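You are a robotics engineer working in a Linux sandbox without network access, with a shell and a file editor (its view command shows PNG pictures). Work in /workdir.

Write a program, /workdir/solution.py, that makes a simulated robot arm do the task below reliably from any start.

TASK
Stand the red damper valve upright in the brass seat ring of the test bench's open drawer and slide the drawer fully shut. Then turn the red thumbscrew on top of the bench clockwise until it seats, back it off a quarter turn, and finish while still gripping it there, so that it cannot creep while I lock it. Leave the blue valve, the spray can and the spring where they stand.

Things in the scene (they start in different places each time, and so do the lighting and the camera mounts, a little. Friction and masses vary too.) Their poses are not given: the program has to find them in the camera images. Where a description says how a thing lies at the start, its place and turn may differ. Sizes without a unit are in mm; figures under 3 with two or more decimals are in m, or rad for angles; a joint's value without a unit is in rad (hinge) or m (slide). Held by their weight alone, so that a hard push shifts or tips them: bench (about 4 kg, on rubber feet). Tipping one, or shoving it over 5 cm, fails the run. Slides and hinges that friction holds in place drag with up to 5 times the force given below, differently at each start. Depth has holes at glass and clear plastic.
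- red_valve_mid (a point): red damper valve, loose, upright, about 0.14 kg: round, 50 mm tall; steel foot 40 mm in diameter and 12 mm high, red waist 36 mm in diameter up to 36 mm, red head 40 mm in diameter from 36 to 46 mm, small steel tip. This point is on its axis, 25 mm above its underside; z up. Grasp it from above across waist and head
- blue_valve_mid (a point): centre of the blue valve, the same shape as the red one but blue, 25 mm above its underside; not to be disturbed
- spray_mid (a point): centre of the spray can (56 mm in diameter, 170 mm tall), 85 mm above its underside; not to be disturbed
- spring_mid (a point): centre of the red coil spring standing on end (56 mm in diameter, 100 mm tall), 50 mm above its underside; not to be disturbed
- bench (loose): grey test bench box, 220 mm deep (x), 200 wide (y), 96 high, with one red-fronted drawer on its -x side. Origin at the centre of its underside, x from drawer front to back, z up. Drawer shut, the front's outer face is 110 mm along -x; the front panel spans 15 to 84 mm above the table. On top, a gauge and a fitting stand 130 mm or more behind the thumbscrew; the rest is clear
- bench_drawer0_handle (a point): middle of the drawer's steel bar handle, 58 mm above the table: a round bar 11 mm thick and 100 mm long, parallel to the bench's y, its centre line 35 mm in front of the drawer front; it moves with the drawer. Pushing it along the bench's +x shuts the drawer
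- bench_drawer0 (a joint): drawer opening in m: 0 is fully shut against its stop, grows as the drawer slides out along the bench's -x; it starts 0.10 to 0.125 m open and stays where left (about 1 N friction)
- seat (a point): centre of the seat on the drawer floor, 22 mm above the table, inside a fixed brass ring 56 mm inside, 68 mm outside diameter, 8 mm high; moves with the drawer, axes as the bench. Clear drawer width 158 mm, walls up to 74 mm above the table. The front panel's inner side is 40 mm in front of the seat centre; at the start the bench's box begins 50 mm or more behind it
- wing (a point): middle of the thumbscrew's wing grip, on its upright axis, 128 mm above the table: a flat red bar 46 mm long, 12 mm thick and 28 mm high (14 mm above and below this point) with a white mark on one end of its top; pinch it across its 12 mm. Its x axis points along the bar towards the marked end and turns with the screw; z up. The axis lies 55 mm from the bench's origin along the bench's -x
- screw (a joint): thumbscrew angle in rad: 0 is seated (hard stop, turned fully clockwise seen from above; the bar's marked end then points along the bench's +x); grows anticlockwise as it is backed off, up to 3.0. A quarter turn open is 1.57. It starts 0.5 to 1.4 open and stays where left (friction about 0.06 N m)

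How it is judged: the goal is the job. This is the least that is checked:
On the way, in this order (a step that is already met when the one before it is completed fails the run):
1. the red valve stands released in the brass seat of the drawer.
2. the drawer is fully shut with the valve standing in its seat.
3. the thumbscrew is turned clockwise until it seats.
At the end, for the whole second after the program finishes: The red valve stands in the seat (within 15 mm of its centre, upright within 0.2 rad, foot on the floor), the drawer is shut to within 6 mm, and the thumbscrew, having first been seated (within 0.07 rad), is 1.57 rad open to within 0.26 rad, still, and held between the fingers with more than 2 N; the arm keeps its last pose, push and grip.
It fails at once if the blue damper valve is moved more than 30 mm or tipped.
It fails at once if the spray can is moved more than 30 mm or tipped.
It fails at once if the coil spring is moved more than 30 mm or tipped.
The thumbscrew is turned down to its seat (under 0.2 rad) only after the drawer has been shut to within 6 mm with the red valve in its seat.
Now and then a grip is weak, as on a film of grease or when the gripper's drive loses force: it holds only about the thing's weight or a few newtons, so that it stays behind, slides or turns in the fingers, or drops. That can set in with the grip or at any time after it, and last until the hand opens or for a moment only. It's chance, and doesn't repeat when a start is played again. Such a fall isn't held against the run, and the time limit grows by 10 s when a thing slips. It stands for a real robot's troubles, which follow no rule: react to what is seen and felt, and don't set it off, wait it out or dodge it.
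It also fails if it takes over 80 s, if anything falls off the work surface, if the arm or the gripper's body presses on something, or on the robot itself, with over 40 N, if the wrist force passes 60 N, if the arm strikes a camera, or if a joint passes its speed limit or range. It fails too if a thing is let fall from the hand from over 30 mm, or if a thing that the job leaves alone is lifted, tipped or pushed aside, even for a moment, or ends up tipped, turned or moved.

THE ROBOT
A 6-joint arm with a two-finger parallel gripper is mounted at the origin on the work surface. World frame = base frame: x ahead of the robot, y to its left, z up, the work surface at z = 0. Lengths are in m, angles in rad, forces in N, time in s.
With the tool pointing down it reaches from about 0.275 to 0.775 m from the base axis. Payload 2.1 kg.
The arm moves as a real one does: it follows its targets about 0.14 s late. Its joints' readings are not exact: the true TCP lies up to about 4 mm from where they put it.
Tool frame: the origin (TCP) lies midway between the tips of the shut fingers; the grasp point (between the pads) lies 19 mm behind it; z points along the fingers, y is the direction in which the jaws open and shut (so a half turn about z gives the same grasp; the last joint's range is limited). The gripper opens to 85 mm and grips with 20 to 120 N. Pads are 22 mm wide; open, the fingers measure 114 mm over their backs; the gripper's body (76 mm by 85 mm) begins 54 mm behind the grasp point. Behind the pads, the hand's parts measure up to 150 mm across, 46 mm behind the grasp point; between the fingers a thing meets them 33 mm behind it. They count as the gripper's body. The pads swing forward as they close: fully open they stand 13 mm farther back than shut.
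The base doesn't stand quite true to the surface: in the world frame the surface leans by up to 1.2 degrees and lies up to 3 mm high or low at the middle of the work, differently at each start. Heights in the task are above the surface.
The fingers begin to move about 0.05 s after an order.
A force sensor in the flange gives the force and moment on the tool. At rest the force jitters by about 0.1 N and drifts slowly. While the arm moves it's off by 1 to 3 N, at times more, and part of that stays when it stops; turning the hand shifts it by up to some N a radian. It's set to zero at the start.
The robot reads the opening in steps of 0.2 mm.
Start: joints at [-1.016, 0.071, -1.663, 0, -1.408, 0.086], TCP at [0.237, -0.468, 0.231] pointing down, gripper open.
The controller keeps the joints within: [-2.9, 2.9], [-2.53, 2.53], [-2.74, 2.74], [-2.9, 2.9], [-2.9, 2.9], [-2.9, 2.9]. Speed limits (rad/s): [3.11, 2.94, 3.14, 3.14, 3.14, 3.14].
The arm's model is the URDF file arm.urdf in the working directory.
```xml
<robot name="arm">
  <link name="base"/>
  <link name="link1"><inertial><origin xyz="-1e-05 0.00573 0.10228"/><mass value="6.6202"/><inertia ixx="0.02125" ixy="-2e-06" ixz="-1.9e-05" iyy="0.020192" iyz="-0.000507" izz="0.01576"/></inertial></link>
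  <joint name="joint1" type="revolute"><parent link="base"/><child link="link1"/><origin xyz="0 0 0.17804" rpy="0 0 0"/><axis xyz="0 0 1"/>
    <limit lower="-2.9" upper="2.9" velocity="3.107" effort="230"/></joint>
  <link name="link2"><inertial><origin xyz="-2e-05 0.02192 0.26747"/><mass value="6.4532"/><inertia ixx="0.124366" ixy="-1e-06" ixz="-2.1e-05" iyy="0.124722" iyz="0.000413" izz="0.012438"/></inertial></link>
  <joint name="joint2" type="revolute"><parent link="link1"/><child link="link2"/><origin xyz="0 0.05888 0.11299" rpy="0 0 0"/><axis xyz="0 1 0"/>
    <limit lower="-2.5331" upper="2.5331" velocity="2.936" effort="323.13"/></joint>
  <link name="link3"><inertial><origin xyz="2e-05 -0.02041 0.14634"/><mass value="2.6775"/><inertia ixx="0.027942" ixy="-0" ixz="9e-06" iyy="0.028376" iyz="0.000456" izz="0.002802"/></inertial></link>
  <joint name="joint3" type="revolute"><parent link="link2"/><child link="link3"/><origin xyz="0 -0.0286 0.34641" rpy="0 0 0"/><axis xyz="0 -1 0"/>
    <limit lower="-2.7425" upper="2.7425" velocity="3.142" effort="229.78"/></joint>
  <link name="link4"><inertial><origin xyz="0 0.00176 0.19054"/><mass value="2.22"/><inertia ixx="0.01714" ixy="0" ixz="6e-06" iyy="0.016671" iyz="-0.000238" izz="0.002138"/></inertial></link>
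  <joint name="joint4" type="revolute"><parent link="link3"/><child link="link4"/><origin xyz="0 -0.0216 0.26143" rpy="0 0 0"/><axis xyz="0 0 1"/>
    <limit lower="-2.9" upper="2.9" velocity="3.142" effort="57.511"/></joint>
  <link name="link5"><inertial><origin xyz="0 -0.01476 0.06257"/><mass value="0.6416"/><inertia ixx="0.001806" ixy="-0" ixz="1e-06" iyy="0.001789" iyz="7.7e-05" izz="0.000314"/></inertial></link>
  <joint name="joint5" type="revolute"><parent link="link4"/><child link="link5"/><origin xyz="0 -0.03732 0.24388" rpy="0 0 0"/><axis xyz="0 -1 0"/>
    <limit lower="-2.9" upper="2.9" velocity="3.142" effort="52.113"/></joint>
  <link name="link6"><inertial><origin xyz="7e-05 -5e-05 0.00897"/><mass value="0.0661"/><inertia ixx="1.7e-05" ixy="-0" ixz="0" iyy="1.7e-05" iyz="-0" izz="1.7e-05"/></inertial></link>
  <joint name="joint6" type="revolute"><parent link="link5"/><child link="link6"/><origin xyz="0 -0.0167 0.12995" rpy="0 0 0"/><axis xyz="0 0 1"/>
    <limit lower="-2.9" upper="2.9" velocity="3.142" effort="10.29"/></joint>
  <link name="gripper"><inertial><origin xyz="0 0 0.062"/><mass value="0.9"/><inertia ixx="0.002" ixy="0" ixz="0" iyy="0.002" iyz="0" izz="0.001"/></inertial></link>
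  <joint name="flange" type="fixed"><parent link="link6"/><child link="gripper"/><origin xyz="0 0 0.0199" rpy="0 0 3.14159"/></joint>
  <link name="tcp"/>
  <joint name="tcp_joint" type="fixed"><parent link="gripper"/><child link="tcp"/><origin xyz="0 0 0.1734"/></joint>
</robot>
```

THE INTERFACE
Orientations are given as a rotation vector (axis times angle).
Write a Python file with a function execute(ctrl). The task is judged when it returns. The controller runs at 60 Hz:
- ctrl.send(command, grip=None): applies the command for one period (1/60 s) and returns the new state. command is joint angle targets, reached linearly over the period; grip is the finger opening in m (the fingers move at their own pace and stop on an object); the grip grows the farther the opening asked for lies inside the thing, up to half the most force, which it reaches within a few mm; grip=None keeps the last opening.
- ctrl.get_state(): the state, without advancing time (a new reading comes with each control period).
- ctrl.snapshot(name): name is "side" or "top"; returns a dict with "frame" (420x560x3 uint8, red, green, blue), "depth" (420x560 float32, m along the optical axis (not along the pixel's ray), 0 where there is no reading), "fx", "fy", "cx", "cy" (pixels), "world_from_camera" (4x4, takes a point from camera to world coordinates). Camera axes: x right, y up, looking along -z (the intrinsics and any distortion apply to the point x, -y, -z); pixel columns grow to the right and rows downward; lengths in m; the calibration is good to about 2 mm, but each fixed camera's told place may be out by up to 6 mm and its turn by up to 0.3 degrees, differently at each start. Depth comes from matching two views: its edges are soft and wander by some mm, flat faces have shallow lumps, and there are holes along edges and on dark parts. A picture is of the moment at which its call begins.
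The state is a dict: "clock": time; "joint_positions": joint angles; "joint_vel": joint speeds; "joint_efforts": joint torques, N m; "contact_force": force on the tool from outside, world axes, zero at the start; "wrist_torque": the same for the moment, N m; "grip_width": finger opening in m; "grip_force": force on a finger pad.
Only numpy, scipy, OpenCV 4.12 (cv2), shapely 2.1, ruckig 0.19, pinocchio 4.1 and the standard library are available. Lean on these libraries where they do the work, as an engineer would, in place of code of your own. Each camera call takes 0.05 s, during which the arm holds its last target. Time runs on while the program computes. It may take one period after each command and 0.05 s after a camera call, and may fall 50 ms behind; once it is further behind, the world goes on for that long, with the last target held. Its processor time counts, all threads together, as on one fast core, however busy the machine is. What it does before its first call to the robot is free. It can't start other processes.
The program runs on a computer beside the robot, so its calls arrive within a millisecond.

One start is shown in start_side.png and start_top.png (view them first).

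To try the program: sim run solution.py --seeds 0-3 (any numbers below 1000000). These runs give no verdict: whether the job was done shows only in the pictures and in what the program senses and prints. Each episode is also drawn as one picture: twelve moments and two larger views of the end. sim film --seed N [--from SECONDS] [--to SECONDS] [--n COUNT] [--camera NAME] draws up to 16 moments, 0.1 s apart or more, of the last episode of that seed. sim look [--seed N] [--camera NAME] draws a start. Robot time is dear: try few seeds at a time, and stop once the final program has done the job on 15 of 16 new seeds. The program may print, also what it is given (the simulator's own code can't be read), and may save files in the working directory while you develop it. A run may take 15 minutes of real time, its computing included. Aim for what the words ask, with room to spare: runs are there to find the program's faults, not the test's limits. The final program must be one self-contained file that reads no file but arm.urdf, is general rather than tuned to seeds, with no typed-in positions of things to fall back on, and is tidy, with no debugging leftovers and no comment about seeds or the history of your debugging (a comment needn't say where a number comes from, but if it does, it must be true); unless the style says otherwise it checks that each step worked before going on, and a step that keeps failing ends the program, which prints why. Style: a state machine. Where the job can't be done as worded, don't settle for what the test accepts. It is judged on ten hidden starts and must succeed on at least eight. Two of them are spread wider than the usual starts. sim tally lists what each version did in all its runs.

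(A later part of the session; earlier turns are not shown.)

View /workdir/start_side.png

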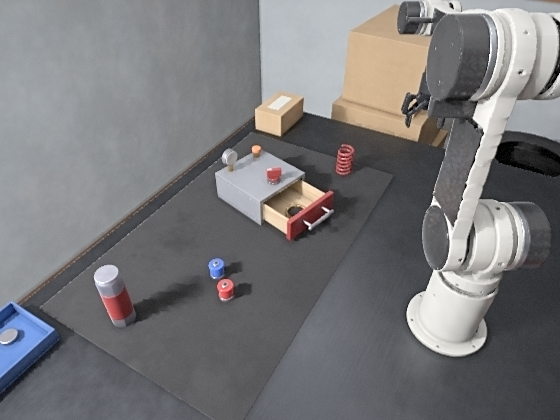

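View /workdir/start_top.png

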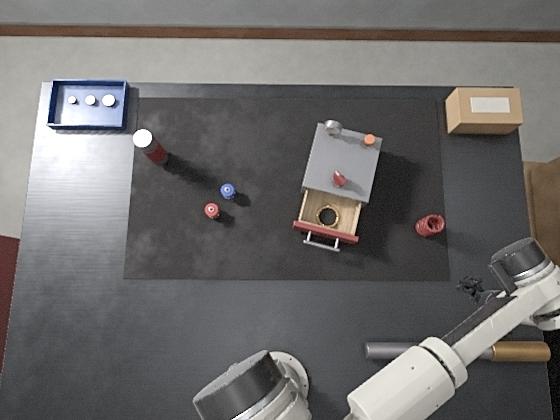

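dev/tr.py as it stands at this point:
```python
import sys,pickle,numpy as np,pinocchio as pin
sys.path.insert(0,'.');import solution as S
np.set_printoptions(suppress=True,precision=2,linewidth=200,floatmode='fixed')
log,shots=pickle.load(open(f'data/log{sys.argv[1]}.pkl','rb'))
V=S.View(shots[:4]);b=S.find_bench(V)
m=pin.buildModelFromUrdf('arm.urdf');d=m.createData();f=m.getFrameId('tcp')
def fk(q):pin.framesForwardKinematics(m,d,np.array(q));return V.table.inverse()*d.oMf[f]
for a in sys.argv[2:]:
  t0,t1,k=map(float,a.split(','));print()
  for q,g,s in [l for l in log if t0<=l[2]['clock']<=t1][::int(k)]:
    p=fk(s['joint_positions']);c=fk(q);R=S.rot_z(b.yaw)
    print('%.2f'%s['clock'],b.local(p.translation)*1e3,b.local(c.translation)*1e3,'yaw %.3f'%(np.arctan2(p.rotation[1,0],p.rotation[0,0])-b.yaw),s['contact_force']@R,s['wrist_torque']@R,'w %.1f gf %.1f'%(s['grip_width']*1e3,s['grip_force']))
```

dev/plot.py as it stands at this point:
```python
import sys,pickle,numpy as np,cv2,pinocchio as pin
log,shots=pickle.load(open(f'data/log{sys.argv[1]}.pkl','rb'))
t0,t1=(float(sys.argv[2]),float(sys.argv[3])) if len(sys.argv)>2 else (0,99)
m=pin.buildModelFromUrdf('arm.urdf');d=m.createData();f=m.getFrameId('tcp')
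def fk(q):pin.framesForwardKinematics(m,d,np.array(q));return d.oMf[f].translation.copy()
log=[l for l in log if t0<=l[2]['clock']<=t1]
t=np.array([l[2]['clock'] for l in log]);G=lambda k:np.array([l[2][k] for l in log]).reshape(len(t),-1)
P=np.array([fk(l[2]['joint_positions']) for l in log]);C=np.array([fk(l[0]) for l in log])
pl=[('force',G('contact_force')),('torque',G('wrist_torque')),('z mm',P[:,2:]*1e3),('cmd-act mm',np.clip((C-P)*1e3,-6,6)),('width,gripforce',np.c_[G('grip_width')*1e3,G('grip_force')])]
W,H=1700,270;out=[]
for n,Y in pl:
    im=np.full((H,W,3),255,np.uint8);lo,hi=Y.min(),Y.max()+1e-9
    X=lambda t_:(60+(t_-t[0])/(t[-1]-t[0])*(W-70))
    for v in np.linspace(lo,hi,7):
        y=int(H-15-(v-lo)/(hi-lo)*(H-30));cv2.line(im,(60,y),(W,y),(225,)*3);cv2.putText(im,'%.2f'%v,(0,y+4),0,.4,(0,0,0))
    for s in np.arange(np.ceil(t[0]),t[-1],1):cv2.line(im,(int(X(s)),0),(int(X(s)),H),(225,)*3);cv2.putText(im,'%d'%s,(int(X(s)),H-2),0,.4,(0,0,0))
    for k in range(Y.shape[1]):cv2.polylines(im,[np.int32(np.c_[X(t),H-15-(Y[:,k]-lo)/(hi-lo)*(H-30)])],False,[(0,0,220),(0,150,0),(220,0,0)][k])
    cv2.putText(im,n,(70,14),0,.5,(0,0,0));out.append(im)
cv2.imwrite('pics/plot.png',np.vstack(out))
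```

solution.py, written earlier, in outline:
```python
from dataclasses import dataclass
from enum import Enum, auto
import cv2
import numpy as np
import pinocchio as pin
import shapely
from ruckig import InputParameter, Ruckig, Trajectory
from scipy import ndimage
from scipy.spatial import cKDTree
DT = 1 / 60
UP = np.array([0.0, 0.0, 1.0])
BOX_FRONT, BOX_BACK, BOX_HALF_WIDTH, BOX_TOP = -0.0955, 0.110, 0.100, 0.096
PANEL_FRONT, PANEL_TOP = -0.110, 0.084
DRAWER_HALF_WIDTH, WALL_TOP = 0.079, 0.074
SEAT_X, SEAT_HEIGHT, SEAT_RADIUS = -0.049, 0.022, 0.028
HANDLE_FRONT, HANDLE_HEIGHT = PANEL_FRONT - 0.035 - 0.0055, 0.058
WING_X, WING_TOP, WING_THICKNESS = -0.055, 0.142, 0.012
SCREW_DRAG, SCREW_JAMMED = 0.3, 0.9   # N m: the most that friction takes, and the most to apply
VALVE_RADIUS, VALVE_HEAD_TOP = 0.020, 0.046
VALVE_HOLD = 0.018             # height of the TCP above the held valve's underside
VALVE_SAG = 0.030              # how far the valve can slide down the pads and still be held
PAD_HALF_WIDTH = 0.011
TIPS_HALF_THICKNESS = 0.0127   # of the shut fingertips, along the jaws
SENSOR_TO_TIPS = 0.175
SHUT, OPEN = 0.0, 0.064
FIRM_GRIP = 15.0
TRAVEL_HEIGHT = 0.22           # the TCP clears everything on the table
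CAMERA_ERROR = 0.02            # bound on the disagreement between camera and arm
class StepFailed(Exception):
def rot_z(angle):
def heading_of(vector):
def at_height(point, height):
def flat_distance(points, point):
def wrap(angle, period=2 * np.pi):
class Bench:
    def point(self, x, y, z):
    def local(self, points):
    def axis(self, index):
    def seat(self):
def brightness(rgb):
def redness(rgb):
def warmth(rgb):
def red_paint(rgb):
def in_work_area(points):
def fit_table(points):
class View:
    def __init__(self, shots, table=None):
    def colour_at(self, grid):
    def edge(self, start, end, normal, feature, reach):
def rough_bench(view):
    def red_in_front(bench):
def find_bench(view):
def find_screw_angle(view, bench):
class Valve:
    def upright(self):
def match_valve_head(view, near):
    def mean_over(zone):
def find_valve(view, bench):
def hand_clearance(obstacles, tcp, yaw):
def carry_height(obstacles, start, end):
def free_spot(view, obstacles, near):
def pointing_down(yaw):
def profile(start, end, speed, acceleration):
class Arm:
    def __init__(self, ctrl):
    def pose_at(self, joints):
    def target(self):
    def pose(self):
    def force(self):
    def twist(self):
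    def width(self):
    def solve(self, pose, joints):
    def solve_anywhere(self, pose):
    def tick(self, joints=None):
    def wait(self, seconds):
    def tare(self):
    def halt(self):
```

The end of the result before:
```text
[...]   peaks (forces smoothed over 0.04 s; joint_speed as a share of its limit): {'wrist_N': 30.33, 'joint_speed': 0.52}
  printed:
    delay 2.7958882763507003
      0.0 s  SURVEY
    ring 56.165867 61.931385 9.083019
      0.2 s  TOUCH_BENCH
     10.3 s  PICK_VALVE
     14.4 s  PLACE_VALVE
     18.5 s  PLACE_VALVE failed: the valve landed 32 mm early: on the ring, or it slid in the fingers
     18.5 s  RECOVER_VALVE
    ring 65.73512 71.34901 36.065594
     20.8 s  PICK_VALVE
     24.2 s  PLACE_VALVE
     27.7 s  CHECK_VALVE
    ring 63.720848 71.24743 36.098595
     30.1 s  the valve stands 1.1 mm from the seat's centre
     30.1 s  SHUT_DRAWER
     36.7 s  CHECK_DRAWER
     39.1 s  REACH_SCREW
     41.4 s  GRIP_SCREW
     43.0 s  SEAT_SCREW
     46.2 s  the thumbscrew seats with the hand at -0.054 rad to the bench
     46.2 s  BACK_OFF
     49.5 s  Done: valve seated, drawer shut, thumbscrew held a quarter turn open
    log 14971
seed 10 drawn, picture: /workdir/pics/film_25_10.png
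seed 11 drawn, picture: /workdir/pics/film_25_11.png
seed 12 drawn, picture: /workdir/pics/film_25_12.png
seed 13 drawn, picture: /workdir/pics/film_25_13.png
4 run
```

```bash
cd /workdir; cat > dev/looks.py <<'E'
import sys,pickle,numpy as np,cv2
sys.path.insert(0,'.');import solution as S
rows=[]
for a in sys.argv[1:]:
    log,shots=pickle.load(open(f'data/log{a}.pkl','rb'));V0=S.View(shots[:4]);o=[]
    for k in range(1,5):
        im=np.zeros((400,400,3),np.uint8)
        try:
            V=S.View(shots[4*k:4*k+4],V0.table);b=S.find_bench(V);v=S.find_valve(V,b)
            s=np.arange(200,-200,-1)*.0005;X,Y=np.meshgrid(s,s,indexing='ij')
            im=V.colour_at(v.base+np.stack([X,Y,0*X+(.046 if v.upright else .025)],-1)).astype(np.uint8)[...,::-1].copy();cv2.circle(im,(200,200),2,(0,255,0))
            if not v.upright:cv2.arrowedLine(im,(200,200),(int(200-90*np.sin(v.heading)),int(200-90*np.cos(v.heading))),(0,255,0))
        except Exception as e:pass
        o.append(im)
    rows.append(np.hstack(o))
cv2.imwrite('pics/a.png',np.vstack(rows))
E
python3 dev/looks.py 14966 14969 14967 14971 >/dev/null; python3 dev/tr.py 14969 22.0,22.9,3; python3 dev/plot.py 14969 18 48; sim film --seed 11 --from 31 --to 45 --n 16
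```

View /workdir/pics/a.png

View /workdir/pics/plot.png

```text

22.01 [-314.39  296.50   19.54] [-313.64  296.92   18.86] yaw 0.632 [2.19 2.80 0.27] [-0.00  0.02  0.00] w 63.9 gf 0.0
22.06 [-314.12  296.66   19.02] [-313.64  296.92   18.86] yaw 0.632 [2.80 2.84 0.27] [ 0.00  0.02 -0.00] w 63.9 gf 0.0
22.11 [-313.83  296.86   19.02] [-313.64  296.92   18.86] yaw 0.632 [2.49 2.65 0.51] [ 0.01  0.01 -0.01] w 63.9 gf 0.0
22.16 [-313.69  296.96   19.02] [-313.64  296.92   18.86] yaw 0.632 [2.83 2.46 0.50] [ 0.01  0.01 -0.01] w 63.9 gf 0.0
22.21 [-313.62  297.02   19.03] [-313.64  296.92   18.86] yaw 0.632 [2.87 2.77 0.52] [ 0.00  0.01 -0.00] w 63.9 gf 0.0
22.26 [-313.57  297.05   19.03] [-313.64  296.92   18.86] yaw 0.632 [3.00 2.73 0.34] [ 0.00  0.00 -0.01] w 58.2 gf 0.0
22.31 [-313.55  297.04   19.02] [-313.64  296.92   18.86] yaw 0.632 [2.63 2.76 0.49] [ 0.00  0.01 -0.01] w 50.8 gf 0.0
22.36 [-313.54  297.05   19.02] [-313.64  296.92   18.86] yaw 0.632 [2.25 2.97 0.39] [ 0.03  0.05 -0.01] w 43.3 gf 0.1
22.41 [-313.33  297.09   19.27] [-313.64  296.92   18.86] yaw 0.632 [ 1.31  3.21 19.64] [ 0.06  0.29 -0.01] w 37.6 gf 57.5
22.46 [-313.20  297.17   19.47] [-313.64  296.92   18.86] yaw 0.632 [2.51 2.72 7.46] [-0.00  0.06  0.00] w 37.3 gf 58.7
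22.51 [-313.19  297.18   19.49] [-313.64  296.92   18.86] yaw 0.632 [2.43 3.09 7.40] [ 0.01  0.06 -0.00] w 37.3 gf 58.8
22.56 [-313.19  297.18   19.50] [-313.64  296.92   18.92] yaw 0.632 [2.50 2.95 7.30] [ 0.01  0.06 -0.00] w 37.3 gf 58.8
22.61 [-313.22  297.14   19.44] [-313.64  296.92   19.82] yaw 0.632 [2.52 3.11 1.13] [ 0.03  0.04 -0.01] w 37.3 gf 59.4
22.66 [-313.27  297.11   19.41] [-313.64  296.92   22.75] yaw 0.632 [ 2.69  2.66 -0.78] [-0.01  0.02 -0.01] w 38.2 gf 32.1
22.71 [-313.50  296.88   19.79] [-313.34  297.03   19.57] yaw 0.632 [ 2.92  2.49 -1.02] [-0.03 -0.04 -0.02] w 39.4 gf 11.8
22.76 [-313.64  296.72   20.80] [-313.34  297.03   19.78] yaw 0.632 [ 2.54  2.67 -1.01] [-0.02  0.05 -0.01] w 37.3 gf 60.1
22.81 [-313.52  296.82   21.02] [-313.34  297.03   21.23] yaw 0.632 [ 2.84  2.99 -1.21] [-0.02  0.04 -0.01] w 37.3 gf 60.1
22.86 [-313.46  296.88   21.00] [-313.34  297.03   24.78] yaw 0.632 [ 2.87  2.78 -1.39] [-0.02  0.04 -0.01] w 37.3 gf 60.1
picture: /workdir/pics/part_0_11.png
```

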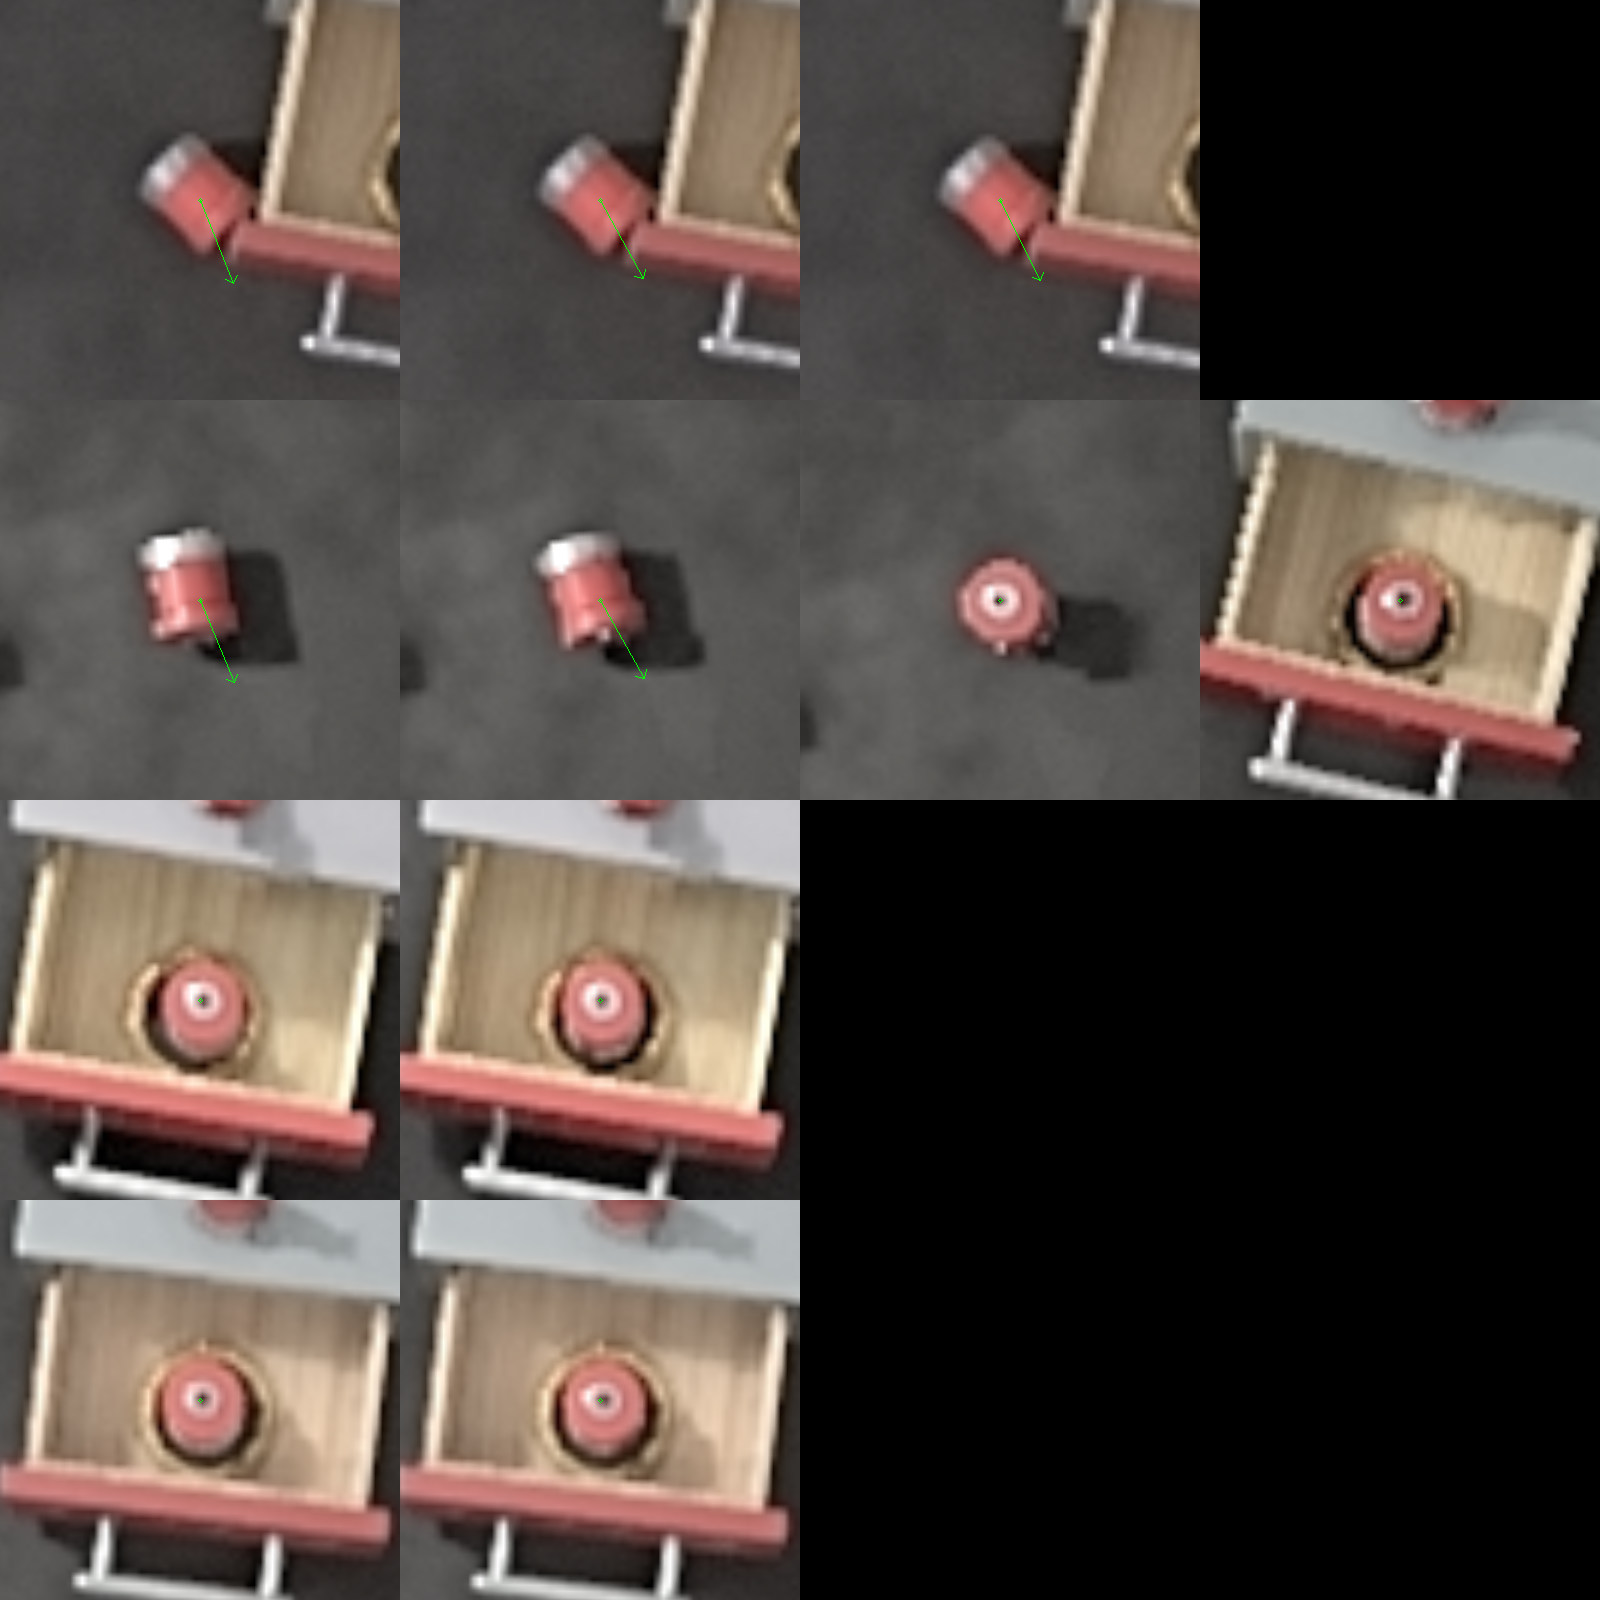

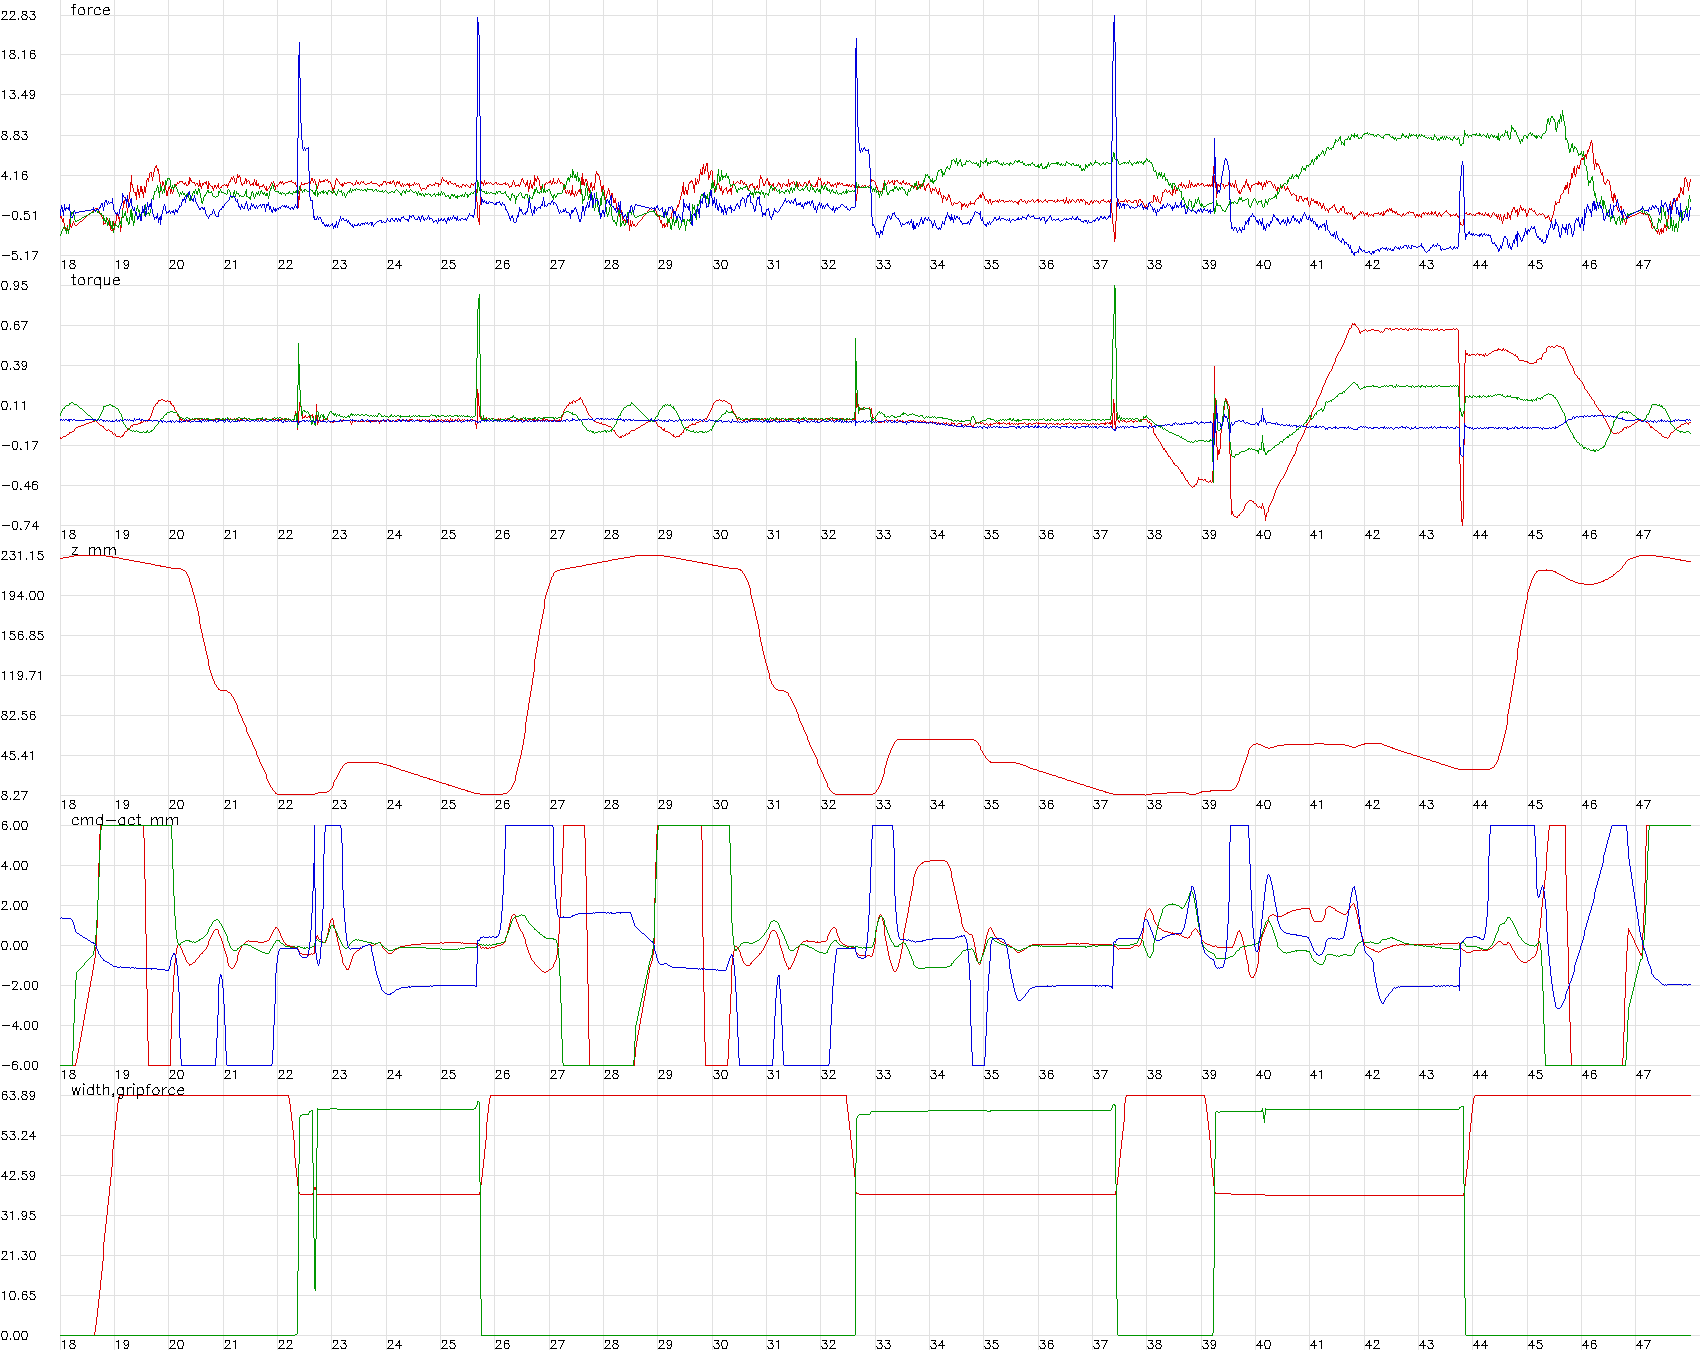

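```bash
cd /workdir; python3 dev/tr.py 14971 44.9,47.2,5 48.5,49.5,15; python3 dev/tr.py 14971 17.0,18.3,3; python3 dev/tr.py 8184 37.9,39.2,5
```

View /workdir/pics/part_0_11.png

```text

44.90 [-60.75  -3.96 118.84] [-60.76  -4.17 118.65] yaw 0.123 [ 3.28 -3.51  4.30] [ 0.13 -0.25  0.30] w 11.0 gf 58.7
44.98 [-60.73  -3.98 118.84] [-60.76  -4.17 118.65] yaw 0.116 [ 3.03 -3.60  4.53] [ 0.17 -0.20  0.32] w 11.0 gf 58.7
45.07 [-60.71  -3.98 118.85] [-60.76  -4.17 118.65] yaw 0.106 [ 3.29 -3.01  5.13] [ 0.21 -0.18  0.31] w 11.0 gf 58.8
45.15 [-60.73  -3.99 118.82] [-60.76  -4.17 118.65] yaw 0.094 [ 2.75 -2.99  5.57] [ 0.24 -0.18  0.31] w 11.0 gf 58.8
45.23 [-60.72  -3.99 118.84] [-60.76  -4.17 118.65] yaw 0.082 [ 3.02 -3.17  5.44] [ 0.23 -0.19  0.30] w 11.0 gf 58.8
45.32 [-60.72  -3.99 118.83] [-60.76  -4.17 118.65] yaw 0.070 [ 3.02 -2.88  5.30] [ 0.22 -0.20  0.30] w 11.0 gf 58.8
45.40 [-60.71  -3.99 118.85] [-60.76  -4.17 118.65] yaw 0.057 [ 3.03 -2.73  5.37] [ 0.21 -0.21  0.31] w 11.0 gf 58.8
45.48 [-60.72  -3.99 118.83] [-60.76  -4.17 118.65] yaw 0.045 [ 2.87 -2.98  5.54] [ 0.20 -0.21  0.30] w 11.0 gf 58.8
45.57 [-60.72  -3.99 118.85] [-60.76  -4.17 118.65] yaw 0.032 [ 3.14 -3.10  5.59] [ 0.18 -0.21  0.30] w 11.0 gf 58.8
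45.65 [-60.71  -4.00 118.85] [-60.76  -4.17 118.65] yaw 0.020 [ 3.07 -2.98  5.39] [ 0.16 -0.23  0.30] w 11.0 gf 58.8
45.73 [-60.72  -4.00 118.83] [-60.76  -4.17 118.65] yaw 0.007 [ 3.05 -3.12  5.34] [ 0.16 -0.23  0.30] w 11.0 gf 58.8
45.82 [-60.72  -3.99 118.83] [-60.76  -4.17 118.65] yaw -0.005 [ 3.00 -3.57  5.56] [ 0.15 -0.24  0.29] w 11.0 gf 58.8
45.90 [-60.72  -4.00 118.82] [-60.76  -4.17 118.65] yaw -0.018 [ 3.18 -2.91  5.61] [ 0.17 -0.24  0.29] w 11.0 gf 58.8
45.98 [-60.72  -4.02 118.84] [-60.76  -4.17 118.65] yaw -0.030 [ 2.87 -3.25  5.51] [ 0.18 -0.25  0.36] w 11.0 gf 59.6
46.07 [-60.72  -4.01 118.85] [-60.76  -4.17 118.65] yaw -0.042 [ 3.00 -2.76  6.08] [ 0.16 -0.25  0.57] w 11.0 gf 62.8
46.15 [-60.71  -4.02 118.86] [-60.76  -4.17 118.65] yaw -0.054 [ 2.74 -3.12  5.84] [ 0.12 -0.19  0.77] w 11.0 gf 66.4
46.23 [-60.71  -4.02 118.85] [-60.76  -4.17 118.65] yaw -0.053 [ 3.21 -2.95  5.70] [ 0.12 -0.23  0.69] w 11.0 gf 65.4
46.32 [-60.71  -4.01 118.84] [-60.76  -4.17 118.65] yaw -0.038 [ 2.33 -2.89  4.75] [ 0.16 -0.24  0.36] w 11.0 gf 59.8
46.40 [-60.72  -4.01 118.83] [-60.76  -4.17 118.65] yaw -0.030 [ 2.58 -2.35  5.74] [ 0.19 -0.22  0.20] w 11.0 gf 58.1
46.48 [-60.71  -4.00 118.83] [-60.76  -4.17 118.65] yaw -0.027 [ 2.93 -2.67  6.19] [ 0.20 -0.20  0.14] w 11.0 gf 57.6
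46.57 [-60.72  -4.01 118.82] [-60.76  -4.17 118.65] yaw -0.025 [ 2.67 -2.61  6.02] [ 0.21 -0.20  0.12] w 11.0 gf 57.4
46.65 [-60.72  -4.02 118.83] [-60.76  -4.17 118.65] yaw -0.021 [ 2.73 -2.03  5.92] [ 0.29 -0.18 -0.00] w 10.8 gf 57.2
46.73 [-60.54  -4.02 118.86] [-60.73  -4.15 118.65] yaw -0.004 [ 4.53 -2.37  3.98] [ 0.25 -0.57 -0.12] w 10.8 gf 58.1
46.82 [-60.53  -4.03 118.85] [-60.66  -4.11 118.65] yaw 0.030 [ 4.24 -1.99  4.96] [ 0.36 -0.42 -0.11] w 10.8 gf 58.2
46.90 [-60.53  -4.01 118.83] [-60.63  -4.08 118.65] yaw 0.080 [ 3.43 -1.47  5.78] [ 0.44 -0.27 -0.12] w 10.8 gf 58.3
46.98 [-60.51  -3.99 118.85] [-60.60  -4.03 118.65] yaw 0.140 [ 3.03 -2.12  5.74] [ 0.44 -0.22 -0.11] w 10.8 gf 58.3
47.07 [-60.52  -3.97 118.85] [-60.59  -3.99 118.65] yaw 0.205 [ 3.49 -2.19  5.48] [ 0.47 -0.18 -0.10] w 10.8 gf 58.3
47.15 [-60.54  -3.94 118.84] [-60.57  -3.95 118.65] yaw 0.270 [ 3.35 -2.23  6.37] [ 0.49 -0.14 -0.09] w 10.8 gf 58.3

48.50 [-60.83  -3.70 118.85] [-60.64  -3.24 118.65] yaw 1.349 [ 4.95 -2.27  7.26] [0.28 0.30 0.00] w 10.8 gf 58.5
48.75 [-60.87  -3.70 118.85] [-60.70  -3.20 118.65] yaw 1.490 [ 5.56 -2.17  7.36] [0.21 0.37 0.02] w 10.8 gf 58.5
49.00 [-60.89  -3.69 118.82] [-60.75  -3.17 118.65] yaw 1.513 [ 5.40 -1.97  7.24] [0.15 0.38 0.02] w 10.8 gf 58.5
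49.25 [-60.89  -3.69 118.82] [-60.80  -3.15 118.65] yaw 1.514 [ 5.65 -2.16  7.41] [0.11 0.37 0.02] w 10.8 gf 58.5

17.00 [-158.20   -3.25  120.19] [-158.51   -3.83  111.31] yaw 0.000 [ 1.96 -3.02 -0.64] [0.00 0.00 0.09] w 38.0 gf 60.2
17.05 [-157.80   -3.19  118.16] [-158.51   -3.83  103.63] yaw 0.001 [ 2.31 -2.67 -0.64] [-0.00 -0.01  0.09] w 38.0 gf 60.2
17.10 [-157.56   -3.19  113.97] [-158.51   -3.83   94.75] yaw 0.001 [ 1.67 -2.95 -0.34] [ 0.01 -0.00  0.09] w 38.0 gf 60.2
17.15 [-157.58   -3.25  107.53] [-158.51   -3.83   85.92] yaw 0.001 [ 1.35 -3.12 -0.54] [0.01 0.00 0.10] w 39.4 gf 6.2
17.20 [-157.86   -3.36   99.50] [-158.51   -3.83   78.40] yaw 0.001 [ 1.60 -3.17  1.15] [0.00 0.01 0.09] w 45.3 gf 0.0
17.25 [-158.33   -3.51   90.91] [-158.51   -3.83   73.19] yaw 0.001 [ 1.34 -2.71  0.71] [ 0.01 -0.00  0.09] w 46.0 gf 0.0
17.30 [-158.90   -3.67   82.94] [-158.51   -3.83   70.47] yaw 0.001 [ 2.19 -2.83 -0.31] [0.00 0.00 0.09] w 46.0 gf 0.0
17.35 [-159.40   -3.81   76.59] [-158.51   -3.83   69.69] yaw 0.001 [ 2.80 -3.17 -0.39] [0.00 0.02 0.10] w 44.7 gf 0.0
17.40 [-159.63   -3.88   72.43] [-158.51   -3.83   69.65] yaw 0.001 [ 2.05 -3.27 -0.95] [0.01 0.00 0.10] w 37.8 gf 0.0
17.45 [-159.49   -3.88   70.41] [-158.51   -3.83   69.65] yaw 0.001 [ 1.66 -3.33 -0.48] [0.00 0.01 0.09] w 30.2 gf 0.0
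17.50 [-159.04   -3.78   69.91] [-158.51   -3.83   69.65] yaw 0.001 [ 1.80 -1.67  1.07] [0.23 0.02 0.09] w 22.7 gf 0.4
17.55 [-158.63   -3.74   69.94] [-158.51   -3.83   69.65] yaw 0.001 [ 1.14 -4.67  4.58] [-0.19  0.19  0.10] w 15.3 gf 20.6
17.60 [-158.14   -3.67   70.60] [-158.51   -3.83   69.65] yaw 0.001 [-2.69  0.27 51.01] [0.69 0.97 0.08] w 8.7 gf 24.7
17.65 [-157.06   -3.45   71.67] [-158.51   -3.83   69.65] yaw 0.001 [ 1.90 -2.41  1.12] [ 0.05 -0.02  0.10] w 1.1 gf 0.0
17.70 [-157.06   -3.48   71.45] [-158.51   -3.83   69.65] yaw 0.001 [ 2.92 -3.84 12.89] [-0.09 -0.18  0.09] w 0.2 gf 6.7
17.75 [-157.05   -3.49   71.44] [-158.51   -3.83   69.44] yaw 0.001 [ 2.53 -3.92 12.32] [-0.12 -0.10  0.10] w 0.0 gf 6.2
17.80 [-157.05   -3.49   71.43] [-158.51   -3.83   68.69] yaw 0.001 [ 2.32 -4.25 12.44] [-0.13 -0.02  0.09] w 0.0 gf 6.3
17.85 [-156.99   -3.50   71.42] [-158.51   -3.83   67.89] yaw 0.001 [ 0.56 -4.27 13.35] [-0.17  0.23  0.10] w 0.0 gf 6.6
17.90 [-156.97   -3.49   71.37] [-156.98   -3.50   71.43] yaw 0.001 [-0.91 -4.07 18.89] [-0.16  0.55  0.10] w 0.0 gf 9.5
17.95 [-156.99   -3.46   71.35] [-156.98   -3.50   71.43] yaw 0.001 [-0.64 -2.21 17.32] [0.22 0.43 0.09] w 1.4 gf 8.9
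18.00 [-156.71   -3.35   71.63] [-156.98   -3.50   71.43] yaw 0.001 [ 0.83  0.51 12.78] [0.70 0.14 0.09] w 8.2 gf 6.3
18.05 [-156.45   -3.25   71.98] [-156.98   -3.50   71.43] yaw 0.001 [ 0.93  0.81 17.57] [0.62 0.16 0.08] w 15.8 gf 8.7
18.10 [-156.12   -3.17   72.40] [-156.98   -3.50   71.43] yaw 0.001 [ 1.49 -0.48 14.04] [0.31 0.13 0.08] w 23.4 gf 6.8
18.15 [-156.09   -3.16   72.47] [-156.98   -3.50   71.43] yaw 0.001 [ 1.64 -1.72 10.13] [0.08 0.09 0.09] w 30.9 gf 4.8
18.20 [-156.15   -3.19   72.40] [-156.98   -3.50   71.43] yaw 0.001 [ 1.52 -2.70  2.34] [0.04 0.02 0.10] w 38.5 gf 1.0
18.25 [-156.24   -3.20   72.32] [-156.98   -3.50   71.43] yaw 0.001 [ 1.69 -3.46  0.13] [ 0.01 -0.00  0.10] w 45.8 gf 0.0
18.30 [-156.37   -3.22   72.19] [-156.98   -3.50   71.43] yaw 0.001 [ 1.90 -3.29 -0.06] [-0.00 -0.00  0.09] w 53.4 gf 0.0

37.90 [-62.60  -0.58 118.99] [-62.40  -0.09 118.68] yaw 0.113 [-0.48  3.48  5.15] [-0.15 -0.40  0.23] w 10.8 gf 57.6
37.98 [-62.60  -0.58 118.99] [-62.40  -0.09 118.68] yaw 0.101 [-0.28  3.40  5.15] [-0.15 -0.39  0.23] w 10.8 gf 57.5
38.07 [-62.59  -0.59 119.01] [-62.40  -0.09 118.68] yaw 0.088 [-0.26  3.19  5.32] [-0.16 -0.38  0.24] w 10.8 gf 57.5
38.15 [-62.58  -0.59 119.01] [-62.40  -0.09 118.68] yaw 0.076 [-0.57  3.83  5.07] [-0.17 -0.39  0.23] w 10.8 gf 57.5
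38.23 [-62.58  -0.59 119.01] [-62.39  -0.10 118.68] yaw 0.063 [-0.24  3.38  4.99] [-0.17 -0.38  0.23] w 10.8 gf 57.5
38.32 [-62.58  -0.61 118.99] [-62.39  -0.10 118.68] yaw 0.051 [-0.27  3.14  5.06] [-0.18 -0.38  0.24] w 10.8 gf 57.5
38.40 [-62.59  -0.60 118.99] [-62.38  -0.10 118.68] yaw 0.038 [-0.23  3.19  5.04] [-0.19 -0.38  0.23] w 10.8 gf 57.5
38.48 [-62.58  -0.61 119.00] [-62.38  -0.10 118.68] yaw 0.026 [-0.30  2.95  5.19] [-0.19 -0.38  0.24] w 10.8 gf 57.5
38.57 [-62.80  -0.65 119.02] [-62.39  -0.11 118.68] yaw 0.012 [0.08 2.57 5.18] [-0.26 -0.43  0.03] w 10.8 gf 58.0
38.65 [-62.80  -0.63 119.04] [-62.37  -0.12 118.68] yaw 0.001 [0.21 2.76 4.61] [-0.27 -0.49  0.45] w 10.8 gf 58.3
38.73 [-62.80  -0.63 119.02] [-62.33  -0.14 118.68] yaw -0.009 [0.25 2.70 4.45] [-0.22 -0.48  0.74] w 10.8 gf 58.6
38.82 [-62.75  -0.62 119.03] [-62.32  -0.15 118.68] yaw -0.014 [-1.10  3.06  5.79] [-0.14 -0.22  0.86] w 10.8 gf 58.9
38.90 [-62.75  -0.63 119.02] [-62.32  -0.15 118.68] yaw -0.007 [-1.54  3.32  6.05] [-0.14 -0.12  0.48] w 10.8 gf 58.7
38.98 [-62.76  -0.65 119.02] [-62.32  -0.15 118.68] yaw 0.016 [-2.50  3.03  6.09] [-0.23  0.02 -0.25] w 10.8 gf 59.2
39.07 [-62.79  -0.63 119.00] [-62.32  -0.15 118.68] yaw 0.060 [-2.44  3.33  6.73] [-0.22  0.03 -0.34] w 10.8 gf 59.4
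39.15 [-62.79  -0.62 119.00] [-62.32  -0.15 118.68] yaw 0.117 [-1.63  3.49  6.13] [-0.16  0.02 -0.35] w 10.8 gf 59.4
```

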